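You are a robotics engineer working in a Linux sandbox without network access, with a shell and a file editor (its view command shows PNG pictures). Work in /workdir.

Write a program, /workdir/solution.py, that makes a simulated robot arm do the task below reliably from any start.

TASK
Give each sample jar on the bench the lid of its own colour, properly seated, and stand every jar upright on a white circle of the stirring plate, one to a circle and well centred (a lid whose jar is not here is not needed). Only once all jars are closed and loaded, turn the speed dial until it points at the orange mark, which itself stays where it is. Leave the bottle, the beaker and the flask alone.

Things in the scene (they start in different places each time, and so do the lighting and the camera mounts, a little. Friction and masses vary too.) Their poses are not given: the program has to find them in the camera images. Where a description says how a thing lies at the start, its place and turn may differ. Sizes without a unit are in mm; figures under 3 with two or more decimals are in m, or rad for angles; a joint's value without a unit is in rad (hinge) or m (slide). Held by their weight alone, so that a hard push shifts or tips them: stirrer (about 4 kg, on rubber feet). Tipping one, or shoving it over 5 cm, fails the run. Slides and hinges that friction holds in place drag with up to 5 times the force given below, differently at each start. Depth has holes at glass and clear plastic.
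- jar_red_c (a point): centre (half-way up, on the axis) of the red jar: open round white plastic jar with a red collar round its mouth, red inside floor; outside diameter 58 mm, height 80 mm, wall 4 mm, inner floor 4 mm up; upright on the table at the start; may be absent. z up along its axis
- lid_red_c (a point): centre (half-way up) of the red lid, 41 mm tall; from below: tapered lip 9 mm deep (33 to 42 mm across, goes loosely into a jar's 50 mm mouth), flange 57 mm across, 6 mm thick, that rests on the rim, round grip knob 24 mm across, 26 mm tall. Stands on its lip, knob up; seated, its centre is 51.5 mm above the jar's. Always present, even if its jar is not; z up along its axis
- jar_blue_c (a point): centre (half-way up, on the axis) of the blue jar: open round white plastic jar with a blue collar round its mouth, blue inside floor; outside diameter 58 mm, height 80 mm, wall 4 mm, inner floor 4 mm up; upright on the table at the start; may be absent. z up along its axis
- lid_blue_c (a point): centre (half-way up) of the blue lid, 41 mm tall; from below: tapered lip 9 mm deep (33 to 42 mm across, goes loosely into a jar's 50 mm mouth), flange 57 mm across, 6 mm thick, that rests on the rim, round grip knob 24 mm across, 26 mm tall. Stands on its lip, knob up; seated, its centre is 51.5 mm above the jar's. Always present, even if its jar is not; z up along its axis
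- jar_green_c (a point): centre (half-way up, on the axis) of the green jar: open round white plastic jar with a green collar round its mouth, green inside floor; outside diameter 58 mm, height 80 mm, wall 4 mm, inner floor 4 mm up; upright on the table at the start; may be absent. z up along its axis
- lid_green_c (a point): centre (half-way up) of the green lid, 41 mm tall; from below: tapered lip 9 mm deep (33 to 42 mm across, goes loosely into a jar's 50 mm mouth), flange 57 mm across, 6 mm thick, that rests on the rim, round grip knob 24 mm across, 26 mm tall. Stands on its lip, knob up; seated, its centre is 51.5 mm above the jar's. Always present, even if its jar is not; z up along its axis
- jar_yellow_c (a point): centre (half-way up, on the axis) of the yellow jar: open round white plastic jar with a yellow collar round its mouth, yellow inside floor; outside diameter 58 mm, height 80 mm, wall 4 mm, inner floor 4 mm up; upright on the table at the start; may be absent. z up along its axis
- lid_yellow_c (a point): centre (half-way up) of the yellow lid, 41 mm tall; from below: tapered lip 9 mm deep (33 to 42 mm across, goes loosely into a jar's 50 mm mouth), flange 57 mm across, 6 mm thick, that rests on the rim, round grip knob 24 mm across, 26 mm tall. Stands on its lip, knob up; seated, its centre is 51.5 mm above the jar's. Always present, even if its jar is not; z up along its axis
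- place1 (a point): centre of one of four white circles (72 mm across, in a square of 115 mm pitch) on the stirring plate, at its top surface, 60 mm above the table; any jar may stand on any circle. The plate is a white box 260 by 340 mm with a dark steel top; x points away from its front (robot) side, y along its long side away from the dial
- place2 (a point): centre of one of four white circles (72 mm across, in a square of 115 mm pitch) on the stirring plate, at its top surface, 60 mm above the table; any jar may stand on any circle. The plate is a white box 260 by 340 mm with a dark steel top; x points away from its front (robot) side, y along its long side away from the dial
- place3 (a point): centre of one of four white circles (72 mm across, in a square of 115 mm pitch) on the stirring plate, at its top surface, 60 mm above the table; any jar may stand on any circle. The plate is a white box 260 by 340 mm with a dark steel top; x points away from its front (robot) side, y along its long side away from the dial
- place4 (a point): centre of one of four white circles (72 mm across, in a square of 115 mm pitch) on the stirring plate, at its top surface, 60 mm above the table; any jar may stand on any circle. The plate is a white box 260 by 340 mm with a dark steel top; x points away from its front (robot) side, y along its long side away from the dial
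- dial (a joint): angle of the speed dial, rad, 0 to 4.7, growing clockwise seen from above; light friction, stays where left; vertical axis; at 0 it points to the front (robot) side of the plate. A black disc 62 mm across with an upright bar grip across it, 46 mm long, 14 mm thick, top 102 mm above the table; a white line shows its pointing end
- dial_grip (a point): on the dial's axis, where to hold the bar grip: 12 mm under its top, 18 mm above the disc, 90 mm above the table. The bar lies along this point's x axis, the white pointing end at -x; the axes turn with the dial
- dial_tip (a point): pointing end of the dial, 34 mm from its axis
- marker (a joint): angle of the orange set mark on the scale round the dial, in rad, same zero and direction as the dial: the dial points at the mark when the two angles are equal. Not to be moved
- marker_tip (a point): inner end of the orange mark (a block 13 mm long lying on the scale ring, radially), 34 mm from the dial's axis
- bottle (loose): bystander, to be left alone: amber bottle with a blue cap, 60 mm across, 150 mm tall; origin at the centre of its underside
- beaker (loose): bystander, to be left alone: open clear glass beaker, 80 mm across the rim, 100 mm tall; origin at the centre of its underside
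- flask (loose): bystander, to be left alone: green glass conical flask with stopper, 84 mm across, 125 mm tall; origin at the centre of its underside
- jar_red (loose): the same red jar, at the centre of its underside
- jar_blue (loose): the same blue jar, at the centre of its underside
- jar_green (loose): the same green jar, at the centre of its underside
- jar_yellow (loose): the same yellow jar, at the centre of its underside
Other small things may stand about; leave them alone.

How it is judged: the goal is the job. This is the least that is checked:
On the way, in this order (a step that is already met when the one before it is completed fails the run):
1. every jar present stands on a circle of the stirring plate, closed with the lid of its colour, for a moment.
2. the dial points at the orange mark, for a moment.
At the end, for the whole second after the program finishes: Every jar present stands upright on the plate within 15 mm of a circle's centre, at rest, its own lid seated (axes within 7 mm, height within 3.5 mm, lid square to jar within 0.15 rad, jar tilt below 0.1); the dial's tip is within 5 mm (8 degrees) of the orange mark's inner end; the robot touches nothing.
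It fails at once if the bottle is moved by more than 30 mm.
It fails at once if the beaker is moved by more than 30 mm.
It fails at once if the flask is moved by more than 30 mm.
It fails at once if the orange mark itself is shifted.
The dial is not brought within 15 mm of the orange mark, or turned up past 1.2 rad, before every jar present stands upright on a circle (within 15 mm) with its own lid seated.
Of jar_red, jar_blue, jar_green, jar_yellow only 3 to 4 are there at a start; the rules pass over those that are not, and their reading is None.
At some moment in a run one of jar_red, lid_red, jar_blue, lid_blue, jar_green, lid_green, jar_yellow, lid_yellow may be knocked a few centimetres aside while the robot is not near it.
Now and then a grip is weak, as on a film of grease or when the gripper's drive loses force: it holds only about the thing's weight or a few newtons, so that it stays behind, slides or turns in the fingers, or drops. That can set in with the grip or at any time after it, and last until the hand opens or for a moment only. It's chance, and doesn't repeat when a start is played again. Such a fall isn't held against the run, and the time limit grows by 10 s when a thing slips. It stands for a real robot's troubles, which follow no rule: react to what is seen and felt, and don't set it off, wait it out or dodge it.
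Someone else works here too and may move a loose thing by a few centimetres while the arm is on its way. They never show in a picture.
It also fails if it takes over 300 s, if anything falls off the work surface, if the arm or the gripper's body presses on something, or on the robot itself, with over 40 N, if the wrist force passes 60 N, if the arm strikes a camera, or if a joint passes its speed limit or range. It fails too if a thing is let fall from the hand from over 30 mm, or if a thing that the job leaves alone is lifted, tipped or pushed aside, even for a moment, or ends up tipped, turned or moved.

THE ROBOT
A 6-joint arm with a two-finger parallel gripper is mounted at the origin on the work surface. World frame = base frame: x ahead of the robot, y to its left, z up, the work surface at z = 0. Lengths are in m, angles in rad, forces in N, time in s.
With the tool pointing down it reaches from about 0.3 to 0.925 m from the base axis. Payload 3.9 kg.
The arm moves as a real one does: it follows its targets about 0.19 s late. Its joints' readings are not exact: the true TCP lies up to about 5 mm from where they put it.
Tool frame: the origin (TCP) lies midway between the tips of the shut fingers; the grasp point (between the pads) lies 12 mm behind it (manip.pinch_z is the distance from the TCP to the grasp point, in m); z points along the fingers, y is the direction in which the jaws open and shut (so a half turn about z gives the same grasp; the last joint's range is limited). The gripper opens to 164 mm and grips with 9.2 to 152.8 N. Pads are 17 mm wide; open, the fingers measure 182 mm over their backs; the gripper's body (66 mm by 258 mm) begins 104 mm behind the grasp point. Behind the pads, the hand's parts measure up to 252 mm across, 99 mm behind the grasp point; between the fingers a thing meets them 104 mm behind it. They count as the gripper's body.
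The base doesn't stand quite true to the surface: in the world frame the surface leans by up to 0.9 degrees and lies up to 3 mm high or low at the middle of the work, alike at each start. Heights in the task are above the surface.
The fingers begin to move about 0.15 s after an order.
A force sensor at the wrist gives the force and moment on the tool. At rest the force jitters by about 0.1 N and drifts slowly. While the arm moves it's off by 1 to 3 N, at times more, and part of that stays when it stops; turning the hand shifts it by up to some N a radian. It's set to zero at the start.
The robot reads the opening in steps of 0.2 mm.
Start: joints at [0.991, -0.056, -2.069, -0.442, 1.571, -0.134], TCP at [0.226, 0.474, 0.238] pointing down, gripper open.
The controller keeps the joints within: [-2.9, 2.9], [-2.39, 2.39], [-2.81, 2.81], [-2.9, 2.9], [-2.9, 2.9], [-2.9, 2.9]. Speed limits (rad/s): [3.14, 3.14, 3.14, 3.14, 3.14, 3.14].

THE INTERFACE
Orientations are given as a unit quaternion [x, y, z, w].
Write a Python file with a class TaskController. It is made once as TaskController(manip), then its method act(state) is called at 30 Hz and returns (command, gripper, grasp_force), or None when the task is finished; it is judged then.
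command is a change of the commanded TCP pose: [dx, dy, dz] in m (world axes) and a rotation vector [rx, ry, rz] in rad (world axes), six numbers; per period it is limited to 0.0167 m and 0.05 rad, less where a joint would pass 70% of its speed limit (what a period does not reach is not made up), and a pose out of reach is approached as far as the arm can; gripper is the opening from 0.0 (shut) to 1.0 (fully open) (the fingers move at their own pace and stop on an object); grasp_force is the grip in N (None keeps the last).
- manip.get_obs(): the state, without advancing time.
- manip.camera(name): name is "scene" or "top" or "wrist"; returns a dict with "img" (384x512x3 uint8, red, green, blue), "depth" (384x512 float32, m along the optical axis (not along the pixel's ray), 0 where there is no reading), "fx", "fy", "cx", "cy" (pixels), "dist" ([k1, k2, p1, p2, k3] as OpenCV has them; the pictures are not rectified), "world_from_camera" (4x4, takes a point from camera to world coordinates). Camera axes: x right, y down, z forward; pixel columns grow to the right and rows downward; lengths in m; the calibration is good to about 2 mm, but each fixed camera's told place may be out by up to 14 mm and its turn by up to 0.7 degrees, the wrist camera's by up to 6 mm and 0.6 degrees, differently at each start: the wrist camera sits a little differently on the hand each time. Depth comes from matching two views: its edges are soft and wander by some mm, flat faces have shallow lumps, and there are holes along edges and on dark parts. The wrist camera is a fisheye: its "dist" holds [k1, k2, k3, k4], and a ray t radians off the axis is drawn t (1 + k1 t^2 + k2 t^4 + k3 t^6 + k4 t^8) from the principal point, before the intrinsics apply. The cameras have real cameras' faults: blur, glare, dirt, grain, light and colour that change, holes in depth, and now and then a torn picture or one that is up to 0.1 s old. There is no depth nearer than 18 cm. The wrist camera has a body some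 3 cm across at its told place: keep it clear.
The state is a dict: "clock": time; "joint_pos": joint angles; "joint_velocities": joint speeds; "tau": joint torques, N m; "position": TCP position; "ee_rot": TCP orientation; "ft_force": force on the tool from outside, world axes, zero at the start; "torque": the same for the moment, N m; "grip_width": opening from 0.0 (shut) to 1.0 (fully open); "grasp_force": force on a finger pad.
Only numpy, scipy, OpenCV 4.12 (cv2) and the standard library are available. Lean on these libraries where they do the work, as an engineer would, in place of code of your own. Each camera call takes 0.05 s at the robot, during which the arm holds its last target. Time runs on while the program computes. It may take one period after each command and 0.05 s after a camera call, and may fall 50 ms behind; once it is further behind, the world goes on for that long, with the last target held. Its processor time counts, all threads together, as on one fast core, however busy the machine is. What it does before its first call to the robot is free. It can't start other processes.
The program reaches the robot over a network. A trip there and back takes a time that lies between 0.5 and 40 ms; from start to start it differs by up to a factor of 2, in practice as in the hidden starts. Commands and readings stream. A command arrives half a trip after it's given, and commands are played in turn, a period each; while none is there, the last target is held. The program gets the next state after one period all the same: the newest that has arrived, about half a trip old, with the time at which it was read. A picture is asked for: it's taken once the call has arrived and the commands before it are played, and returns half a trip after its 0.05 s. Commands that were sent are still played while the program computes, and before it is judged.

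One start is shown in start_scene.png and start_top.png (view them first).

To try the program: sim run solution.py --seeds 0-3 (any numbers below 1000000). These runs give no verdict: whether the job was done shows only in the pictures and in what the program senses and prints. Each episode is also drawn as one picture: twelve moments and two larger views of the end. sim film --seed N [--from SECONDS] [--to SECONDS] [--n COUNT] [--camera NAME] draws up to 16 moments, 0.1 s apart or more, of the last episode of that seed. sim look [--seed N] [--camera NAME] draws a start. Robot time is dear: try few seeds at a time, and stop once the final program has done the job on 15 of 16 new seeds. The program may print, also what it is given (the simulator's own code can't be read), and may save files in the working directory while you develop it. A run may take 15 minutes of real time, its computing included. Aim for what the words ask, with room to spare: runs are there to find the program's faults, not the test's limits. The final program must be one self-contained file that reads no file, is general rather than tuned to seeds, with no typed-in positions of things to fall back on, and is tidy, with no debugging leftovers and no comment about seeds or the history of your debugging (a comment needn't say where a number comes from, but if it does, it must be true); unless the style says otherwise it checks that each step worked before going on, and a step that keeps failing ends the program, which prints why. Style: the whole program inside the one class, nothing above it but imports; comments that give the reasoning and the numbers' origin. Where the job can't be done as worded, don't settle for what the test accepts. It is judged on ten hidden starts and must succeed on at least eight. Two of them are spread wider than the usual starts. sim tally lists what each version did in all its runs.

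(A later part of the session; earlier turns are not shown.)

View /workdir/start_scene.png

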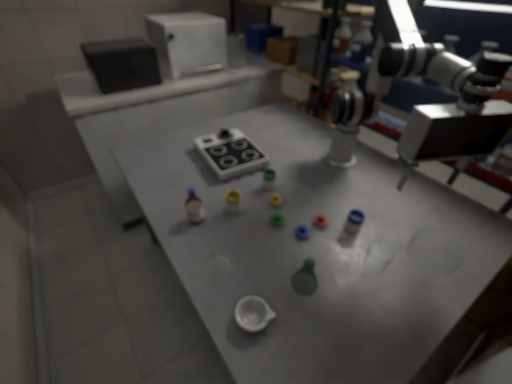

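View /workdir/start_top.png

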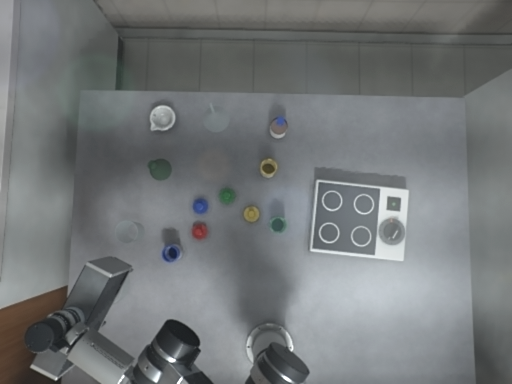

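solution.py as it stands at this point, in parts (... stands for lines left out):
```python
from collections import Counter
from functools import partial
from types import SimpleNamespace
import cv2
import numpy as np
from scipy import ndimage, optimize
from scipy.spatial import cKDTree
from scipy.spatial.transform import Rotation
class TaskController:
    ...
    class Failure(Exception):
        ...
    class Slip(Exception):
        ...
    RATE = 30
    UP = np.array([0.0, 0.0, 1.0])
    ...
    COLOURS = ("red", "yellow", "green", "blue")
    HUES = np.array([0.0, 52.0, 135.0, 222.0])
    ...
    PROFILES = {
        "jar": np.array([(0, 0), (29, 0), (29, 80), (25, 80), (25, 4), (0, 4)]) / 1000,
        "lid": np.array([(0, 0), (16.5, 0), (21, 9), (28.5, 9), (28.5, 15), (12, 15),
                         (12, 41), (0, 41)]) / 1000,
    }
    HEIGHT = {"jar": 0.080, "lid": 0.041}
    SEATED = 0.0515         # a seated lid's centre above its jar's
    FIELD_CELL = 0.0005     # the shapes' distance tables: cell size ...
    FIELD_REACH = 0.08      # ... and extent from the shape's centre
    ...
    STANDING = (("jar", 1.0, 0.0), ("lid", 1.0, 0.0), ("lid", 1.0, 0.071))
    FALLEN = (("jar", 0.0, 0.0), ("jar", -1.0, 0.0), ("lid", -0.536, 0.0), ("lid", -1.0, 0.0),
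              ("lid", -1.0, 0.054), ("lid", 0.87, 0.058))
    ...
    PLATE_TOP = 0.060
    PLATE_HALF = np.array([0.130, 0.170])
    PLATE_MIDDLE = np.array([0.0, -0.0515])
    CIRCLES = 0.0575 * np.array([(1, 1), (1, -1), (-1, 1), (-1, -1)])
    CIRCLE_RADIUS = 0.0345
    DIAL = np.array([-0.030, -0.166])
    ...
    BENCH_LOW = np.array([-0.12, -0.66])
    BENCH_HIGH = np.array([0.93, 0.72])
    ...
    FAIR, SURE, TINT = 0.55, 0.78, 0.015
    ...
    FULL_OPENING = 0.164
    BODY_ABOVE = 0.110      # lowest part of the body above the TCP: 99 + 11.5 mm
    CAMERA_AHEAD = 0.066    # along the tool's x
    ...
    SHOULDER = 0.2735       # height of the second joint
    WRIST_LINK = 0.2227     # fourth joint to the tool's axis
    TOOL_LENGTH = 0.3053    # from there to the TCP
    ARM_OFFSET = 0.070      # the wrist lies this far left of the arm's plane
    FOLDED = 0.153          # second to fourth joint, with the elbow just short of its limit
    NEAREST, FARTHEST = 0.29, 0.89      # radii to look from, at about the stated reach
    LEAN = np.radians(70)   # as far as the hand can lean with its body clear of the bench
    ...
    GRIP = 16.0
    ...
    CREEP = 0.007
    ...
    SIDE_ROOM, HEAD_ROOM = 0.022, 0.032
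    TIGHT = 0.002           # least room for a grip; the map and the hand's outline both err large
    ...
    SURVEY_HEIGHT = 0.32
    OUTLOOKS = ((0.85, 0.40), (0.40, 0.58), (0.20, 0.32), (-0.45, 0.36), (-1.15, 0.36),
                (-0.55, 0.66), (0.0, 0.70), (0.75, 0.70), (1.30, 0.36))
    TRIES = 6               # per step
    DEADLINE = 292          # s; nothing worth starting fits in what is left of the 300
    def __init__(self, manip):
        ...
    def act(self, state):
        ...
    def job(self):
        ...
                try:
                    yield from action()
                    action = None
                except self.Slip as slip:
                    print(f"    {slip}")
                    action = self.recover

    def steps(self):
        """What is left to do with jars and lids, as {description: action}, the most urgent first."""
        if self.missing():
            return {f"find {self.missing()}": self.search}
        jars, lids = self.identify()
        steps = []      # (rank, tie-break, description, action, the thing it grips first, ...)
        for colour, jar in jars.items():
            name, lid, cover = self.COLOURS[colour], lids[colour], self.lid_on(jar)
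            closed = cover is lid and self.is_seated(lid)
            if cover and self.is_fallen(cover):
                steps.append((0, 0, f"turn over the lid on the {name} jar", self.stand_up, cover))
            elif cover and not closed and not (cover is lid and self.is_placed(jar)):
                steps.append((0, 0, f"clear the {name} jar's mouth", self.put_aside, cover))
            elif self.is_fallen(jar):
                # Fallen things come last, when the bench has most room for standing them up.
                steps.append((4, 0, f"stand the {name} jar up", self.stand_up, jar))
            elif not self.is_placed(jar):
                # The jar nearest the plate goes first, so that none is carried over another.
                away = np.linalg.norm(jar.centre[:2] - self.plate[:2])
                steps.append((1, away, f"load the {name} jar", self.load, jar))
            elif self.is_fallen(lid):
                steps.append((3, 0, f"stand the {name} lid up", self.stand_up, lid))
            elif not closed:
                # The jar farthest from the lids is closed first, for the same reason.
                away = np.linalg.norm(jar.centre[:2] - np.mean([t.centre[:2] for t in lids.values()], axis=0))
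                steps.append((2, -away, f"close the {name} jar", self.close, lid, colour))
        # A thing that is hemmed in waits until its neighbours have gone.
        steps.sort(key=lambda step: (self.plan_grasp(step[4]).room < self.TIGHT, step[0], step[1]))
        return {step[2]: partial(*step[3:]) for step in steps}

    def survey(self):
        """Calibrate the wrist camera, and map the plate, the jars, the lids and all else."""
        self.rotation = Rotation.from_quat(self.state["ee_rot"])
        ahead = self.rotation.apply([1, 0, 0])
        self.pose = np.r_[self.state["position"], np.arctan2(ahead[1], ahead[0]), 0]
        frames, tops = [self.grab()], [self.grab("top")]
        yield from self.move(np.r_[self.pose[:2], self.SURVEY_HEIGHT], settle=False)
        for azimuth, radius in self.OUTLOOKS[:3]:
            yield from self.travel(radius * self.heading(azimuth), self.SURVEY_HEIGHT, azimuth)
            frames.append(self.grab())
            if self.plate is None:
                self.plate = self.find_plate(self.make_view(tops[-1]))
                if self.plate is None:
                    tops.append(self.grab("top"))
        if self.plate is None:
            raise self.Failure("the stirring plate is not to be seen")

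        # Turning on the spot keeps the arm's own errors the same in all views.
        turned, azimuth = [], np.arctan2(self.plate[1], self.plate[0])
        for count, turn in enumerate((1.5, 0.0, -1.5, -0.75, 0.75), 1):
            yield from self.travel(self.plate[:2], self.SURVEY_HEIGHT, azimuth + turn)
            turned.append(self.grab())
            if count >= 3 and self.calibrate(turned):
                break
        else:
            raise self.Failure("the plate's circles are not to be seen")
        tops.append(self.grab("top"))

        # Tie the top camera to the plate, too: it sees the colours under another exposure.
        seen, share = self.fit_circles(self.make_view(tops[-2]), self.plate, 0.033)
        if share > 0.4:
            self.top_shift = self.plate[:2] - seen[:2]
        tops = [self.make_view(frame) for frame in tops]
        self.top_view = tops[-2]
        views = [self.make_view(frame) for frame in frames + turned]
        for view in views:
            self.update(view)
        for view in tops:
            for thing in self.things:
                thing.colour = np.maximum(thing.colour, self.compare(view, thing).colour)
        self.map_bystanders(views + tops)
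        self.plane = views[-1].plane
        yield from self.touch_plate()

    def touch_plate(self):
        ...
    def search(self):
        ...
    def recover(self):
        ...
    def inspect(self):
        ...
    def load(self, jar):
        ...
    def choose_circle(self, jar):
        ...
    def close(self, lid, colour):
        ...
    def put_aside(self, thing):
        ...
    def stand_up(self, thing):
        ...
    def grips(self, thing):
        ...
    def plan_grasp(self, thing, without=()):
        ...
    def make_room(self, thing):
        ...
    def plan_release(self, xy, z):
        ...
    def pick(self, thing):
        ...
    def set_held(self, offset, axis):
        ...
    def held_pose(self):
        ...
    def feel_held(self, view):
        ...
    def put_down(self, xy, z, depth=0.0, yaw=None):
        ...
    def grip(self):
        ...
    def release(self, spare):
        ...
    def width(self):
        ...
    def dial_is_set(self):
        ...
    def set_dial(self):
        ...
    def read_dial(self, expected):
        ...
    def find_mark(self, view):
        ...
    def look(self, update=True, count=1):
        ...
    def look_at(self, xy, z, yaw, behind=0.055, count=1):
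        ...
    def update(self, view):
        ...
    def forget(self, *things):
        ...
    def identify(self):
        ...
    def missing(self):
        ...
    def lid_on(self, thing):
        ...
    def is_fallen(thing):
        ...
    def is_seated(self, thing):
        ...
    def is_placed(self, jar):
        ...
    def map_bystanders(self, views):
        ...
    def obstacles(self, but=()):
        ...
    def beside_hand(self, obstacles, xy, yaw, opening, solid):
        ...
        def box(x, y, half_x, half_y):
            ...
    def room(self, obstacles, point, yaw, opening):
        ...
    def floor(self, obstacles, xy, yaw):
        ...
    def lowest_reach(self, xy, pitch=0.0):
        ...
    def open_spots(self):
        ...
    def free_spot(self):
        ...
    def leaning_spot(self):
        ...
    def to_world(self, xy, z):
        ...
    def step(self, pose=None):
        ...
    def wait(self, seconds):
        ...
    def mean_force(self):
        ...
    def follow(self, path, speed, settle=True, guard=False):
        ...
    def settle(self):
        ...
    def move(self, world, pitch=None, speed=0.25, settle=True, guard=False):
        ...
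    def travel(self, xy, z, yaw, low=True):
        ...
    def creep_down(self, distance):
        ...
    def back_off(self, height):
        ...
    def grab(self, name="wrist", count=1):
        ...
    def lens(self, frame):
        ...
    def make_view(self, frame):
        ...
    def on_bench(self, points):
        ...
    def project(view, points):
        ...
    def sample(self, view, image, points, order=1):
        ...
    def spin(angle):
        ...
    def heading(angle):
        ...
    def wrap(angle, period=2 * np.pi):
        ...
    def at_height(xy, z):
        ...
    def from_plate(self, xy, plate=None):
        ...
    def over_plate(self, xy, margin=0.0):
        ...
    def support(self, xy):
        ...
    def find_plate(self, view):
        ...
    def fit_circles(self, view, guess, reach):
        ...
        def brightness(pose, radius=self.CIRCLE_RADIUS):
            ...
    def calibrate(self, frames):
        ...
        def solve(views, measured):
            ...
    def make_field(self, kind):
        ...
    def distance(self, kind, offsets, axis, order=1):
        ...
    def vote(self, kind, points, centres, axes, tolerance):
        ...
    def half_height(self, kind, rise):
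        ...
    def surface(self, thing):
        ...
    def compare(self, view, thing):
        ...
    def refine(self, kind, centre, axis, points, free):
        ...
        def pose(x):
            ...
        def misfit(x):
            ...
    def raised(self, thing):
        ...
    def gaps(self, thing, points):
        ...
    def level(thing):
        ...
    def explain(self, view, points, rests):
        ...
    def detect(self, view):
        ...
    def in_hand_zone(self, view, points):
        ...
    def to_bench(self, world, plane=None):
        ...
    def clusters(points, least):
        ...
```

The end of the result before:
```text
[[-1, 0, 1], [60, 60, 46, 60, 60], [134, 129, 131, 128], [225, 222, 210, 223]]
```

```bash
cd /workdir; python3 - <<'E'
s=open('dev/harness.txt').read()
s=s.replace("    def survey(self):\n        yield from Base.survey(self)\n","    def steps(self):\n        return {None: None} if self.doing is None and self.h else Base.steps(self)\n    h = True\n    def survey(self):\n        yield from self.survey2()\n        self.h = False\n    def survey2(self):\n        yield from Base.survey(self)\n")
open('dev/harness.txt','w').write(s)
E
(cat dev/dbg.py dev/harness.txt; echo "MODE='lidside_jarside'") > dev/h_both.py
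(sim run dev/h_both.py --seeds 24 > o_a.txt & sim run solution.py --seeds 1000-1002 > f1.txt; wait); grep -v -E " (cand|held|width|cue|bar|down|dial grip|dial end) |^ +[0-9.]+ (jar|lid) " o_a.txt | cut -c1-200; cat f1.txt
```

```text
seed 24: ran (219.95 s, 6.21 s of it while the program computed)
  peaks (forces smoothed over 0.04 s; joint_speed as a share of its limit): {'wrist_N': 18.97, 'joint_speed': 0.55}; upsets: ['jar_red was moved 35 mm at 20.1 s', 'jar_blue knocked at 32.8 s']
  printed:
      12.0 shares [0.67, 0.9, 0.9] exposure 255.0
      18.4 cal [-0.0044 -0.002   0.    ] [-0.0042  0.0045 -0.0019] [ 0.6093 -0.2154  0.004 ] [ 0.0109 -0.0163]
      21.6 grasp [0.4833 0.1535 0.0204] [-0.  0.  1.] 0.95 yaw 0.31 open 0.052 room 0.034
      42.6 new lid [ 0.3619 -0.3507  0.0206] [-0.83 -0.17 -0.54] 0.93 [0.   0.   0.24 0.  ]
      42.6 gone jar [0.6789 0.0594 0.04  ]
      45.6 new jar [ 0.6936 -0.0049  0.04  ] [0. 0. 1.] 0.86 [0.   0.   0.   0.35]
    HARNESS lid laid down
      47.4 grasp [0.5804 0.2013 0.04  ] [0. 0. 1.] 0.91 yaw 0.33 open 0.086 room 0.033
      66.5 new jar [ 0.2636 -0.4312  0.0284] [-1.   -0.01  0.01] 0.95 [0.34 0.   0.   0.  ]
    HARNESS jar laid down
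     66.5 s: load the blue jar
      69.4 grasp [ 0.6932 -0.0056  0.04  ] [0. 0. 1.] 0.85 yaw -0.01 open 0.086 room 0.026
      79.8 placed [-0.0005 -0.0005  0.04  ] [0. 0. 1.] age 0.0 0.84
     79.8 s: load the green jar
      82.3 grasp [0.383  0.2644 0.04  ] [0. 0. 1.] 0.87 yaw 0.60 open 0.086 room 0.031
      95.9 placed [ 0.0006 -0.0007  0.04  ] [0. 0. 1.] age 0.0 0.81
     95.9 s: close the blue jar
      98.5 grasp [0.4871 0.2514 0.0205] [-0.01 -0.    1.  ] 0.95 yaw 0.48 open 0.052 room 0.093
      111.7 placed [-0.0003 -0.0002  0.0118] [-0.  0.  1.] age 0.0 0.87
    111.7 s: stand the green lid up
      114.9 grasp [ 0.3616 -0.3511  0.021 ] [-0.82 -0.17 -0.55] 0.94 yaw -2.93 open 0.086 room 0.062
      133.8 new lid [ 0.1084 -0.4862  0.0203] [0. 0. 1.] 0.94 [0.   0.   0.15 0.  ]
    133.8 s: close the green jar
      135.9 grasp [ 0.1071 -0.4853  0.0203] [0. 0. 1.] 0.94 yaw -1.35 open 0.052 room 0.073
      150.0 placed [0.0001 0.0015 0.0116] [-0.002  0.009  1.   ] age 0.0 0.92
    150.0 s: stand the red jar up
      153.4 grasp [ 0.2636 -0.431   0.0284] [-1. -0. -0.] 0.87 yaw -3.14 open 0.086 room 1.000
      171.4 new jar [ 0.2371 -0.4315  0.04  ] [0. 0. 1.] 0.83 [0.49 0.   0.   0.  ]
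    171.4 s: load the red jar
      173.4 grasp [ 0.237 -0.432  0.04 ] [0. 0. 1.] 0.89 yaw -1.07 open 0.086 room 1.000
      185.8 placed [ 0.     -0.0001  0.04  ] [0. 0. 1.] age 0.0 0.83
    185.8 s: close the red jar
      188.7 grasp [0.3049 0.3184 0.0205] [-0.01 -0.01  1.  ] 0.94 yaw 0.81 open 0.052 room 1.000
      202.5 placed [ 0.001  -0.0001  0.0118] [-0.004  0.005  1.   ] age 0.0 0.92
    204.0 s: set the dial
        dial at 0.35 rad, mark at 1.85 rad
        dial at 1.82 rad, mark at 1.85 rad
    Done after 218 s.
    data/r_22255213.pkl
seed 24 drawn, picture: /workdir/pics/film_33_24.png
1 run
seed 1000: ran (148.61 s, 5.85 s of it while the program computed)
  peaks (forces smoothed over 0.04 s; joint_speed as a share of its limit): {'wrist_N': 29.31, 'joint_speed': 0.47}; upsets: ['jar_red was moved 30 mm at 21.0 s', 'jar_red knocked at 71.3 s']
  printed:
     19.2 s: load the green jar
     32.5 s: load the blue jar
        the jar slipped out of the fingers
     41.3 s: load the blue jar
     55.9 s: load the red jar
     70.1 s: close the blue jar
     85.9 s: close the green jar
    102.3 s: load the red jar
    116.8 s: close the red jar
    132.5 s: set the dial
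        dial at 0.11 rad, mark at 1.93 rad
        dial at 1.90 rad, mark at 1.93 rad
    Done after 147 s.
seed 1001: ran (165.79 s, 7.31 s of it while the program computed)
  peaks (forces smoothed over 0.04 s; joint_speed as a share of its limit): {'wrist_N': 23.45, 'joint_speed': 0.48}; upsets: ['jar_red was moved 31 mm at 23.6 s', 'jar_blue knocked at 61.6 s']
  printed:
     18.3 s: load the green jar
     33.0 s: load the yellow jar
     49.4 s: load the red jar
     65.1 s: load the blue jar
     67.8 s: load the blue jar
     82.0 s: close the green jar
        it has shifted in the fingers
     98.8 s: close the yellow jar
    114.8 s: close the red jar
    131.6 s: close the blue jar
    148.5 s: set the dial
        dial at 0.08 rad, mark at 2.56 rad
        dial at 2.54 rad, mark at 2.56 rad
    Done after 164 s.
seed 1002: ran (173.98 s, 6.14 s of it while the program computed)
  peaks (forces smoothed over 0.04 s; joint_speed as a share of its limit): {'wrist_N': 25.05, 'joint_speed': 0.41}; upsets: ['jar_red knocked at 53.4 s']
  printed:
     19.3 s: load the red jar
     33.1 s: load the green jar
     49.7 s: load the blue jar
     66.2 s: load the red jar
     78.0 s: load the yellow jar
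     94.3 s: close the green jar
    111.0 s: close the yellow jar
    126.3 s: close the blue jar
    143.1 s: close the red jar
    159.2 s: set the dial
        dial at 0.31 rad, mark at 1.50 rad
        dial at 1.51 rad, mark at 1.50 rad
    Done after 173 s.
seed 1000 drawn, picture: /workdir/pics/film_36_1000.png
seed 1001 drawn, picture: /workdir/pics/film_36_1001.png
seed 1002 drawn, picture: /workdir/pics/film_36_1002.png
3 run
```

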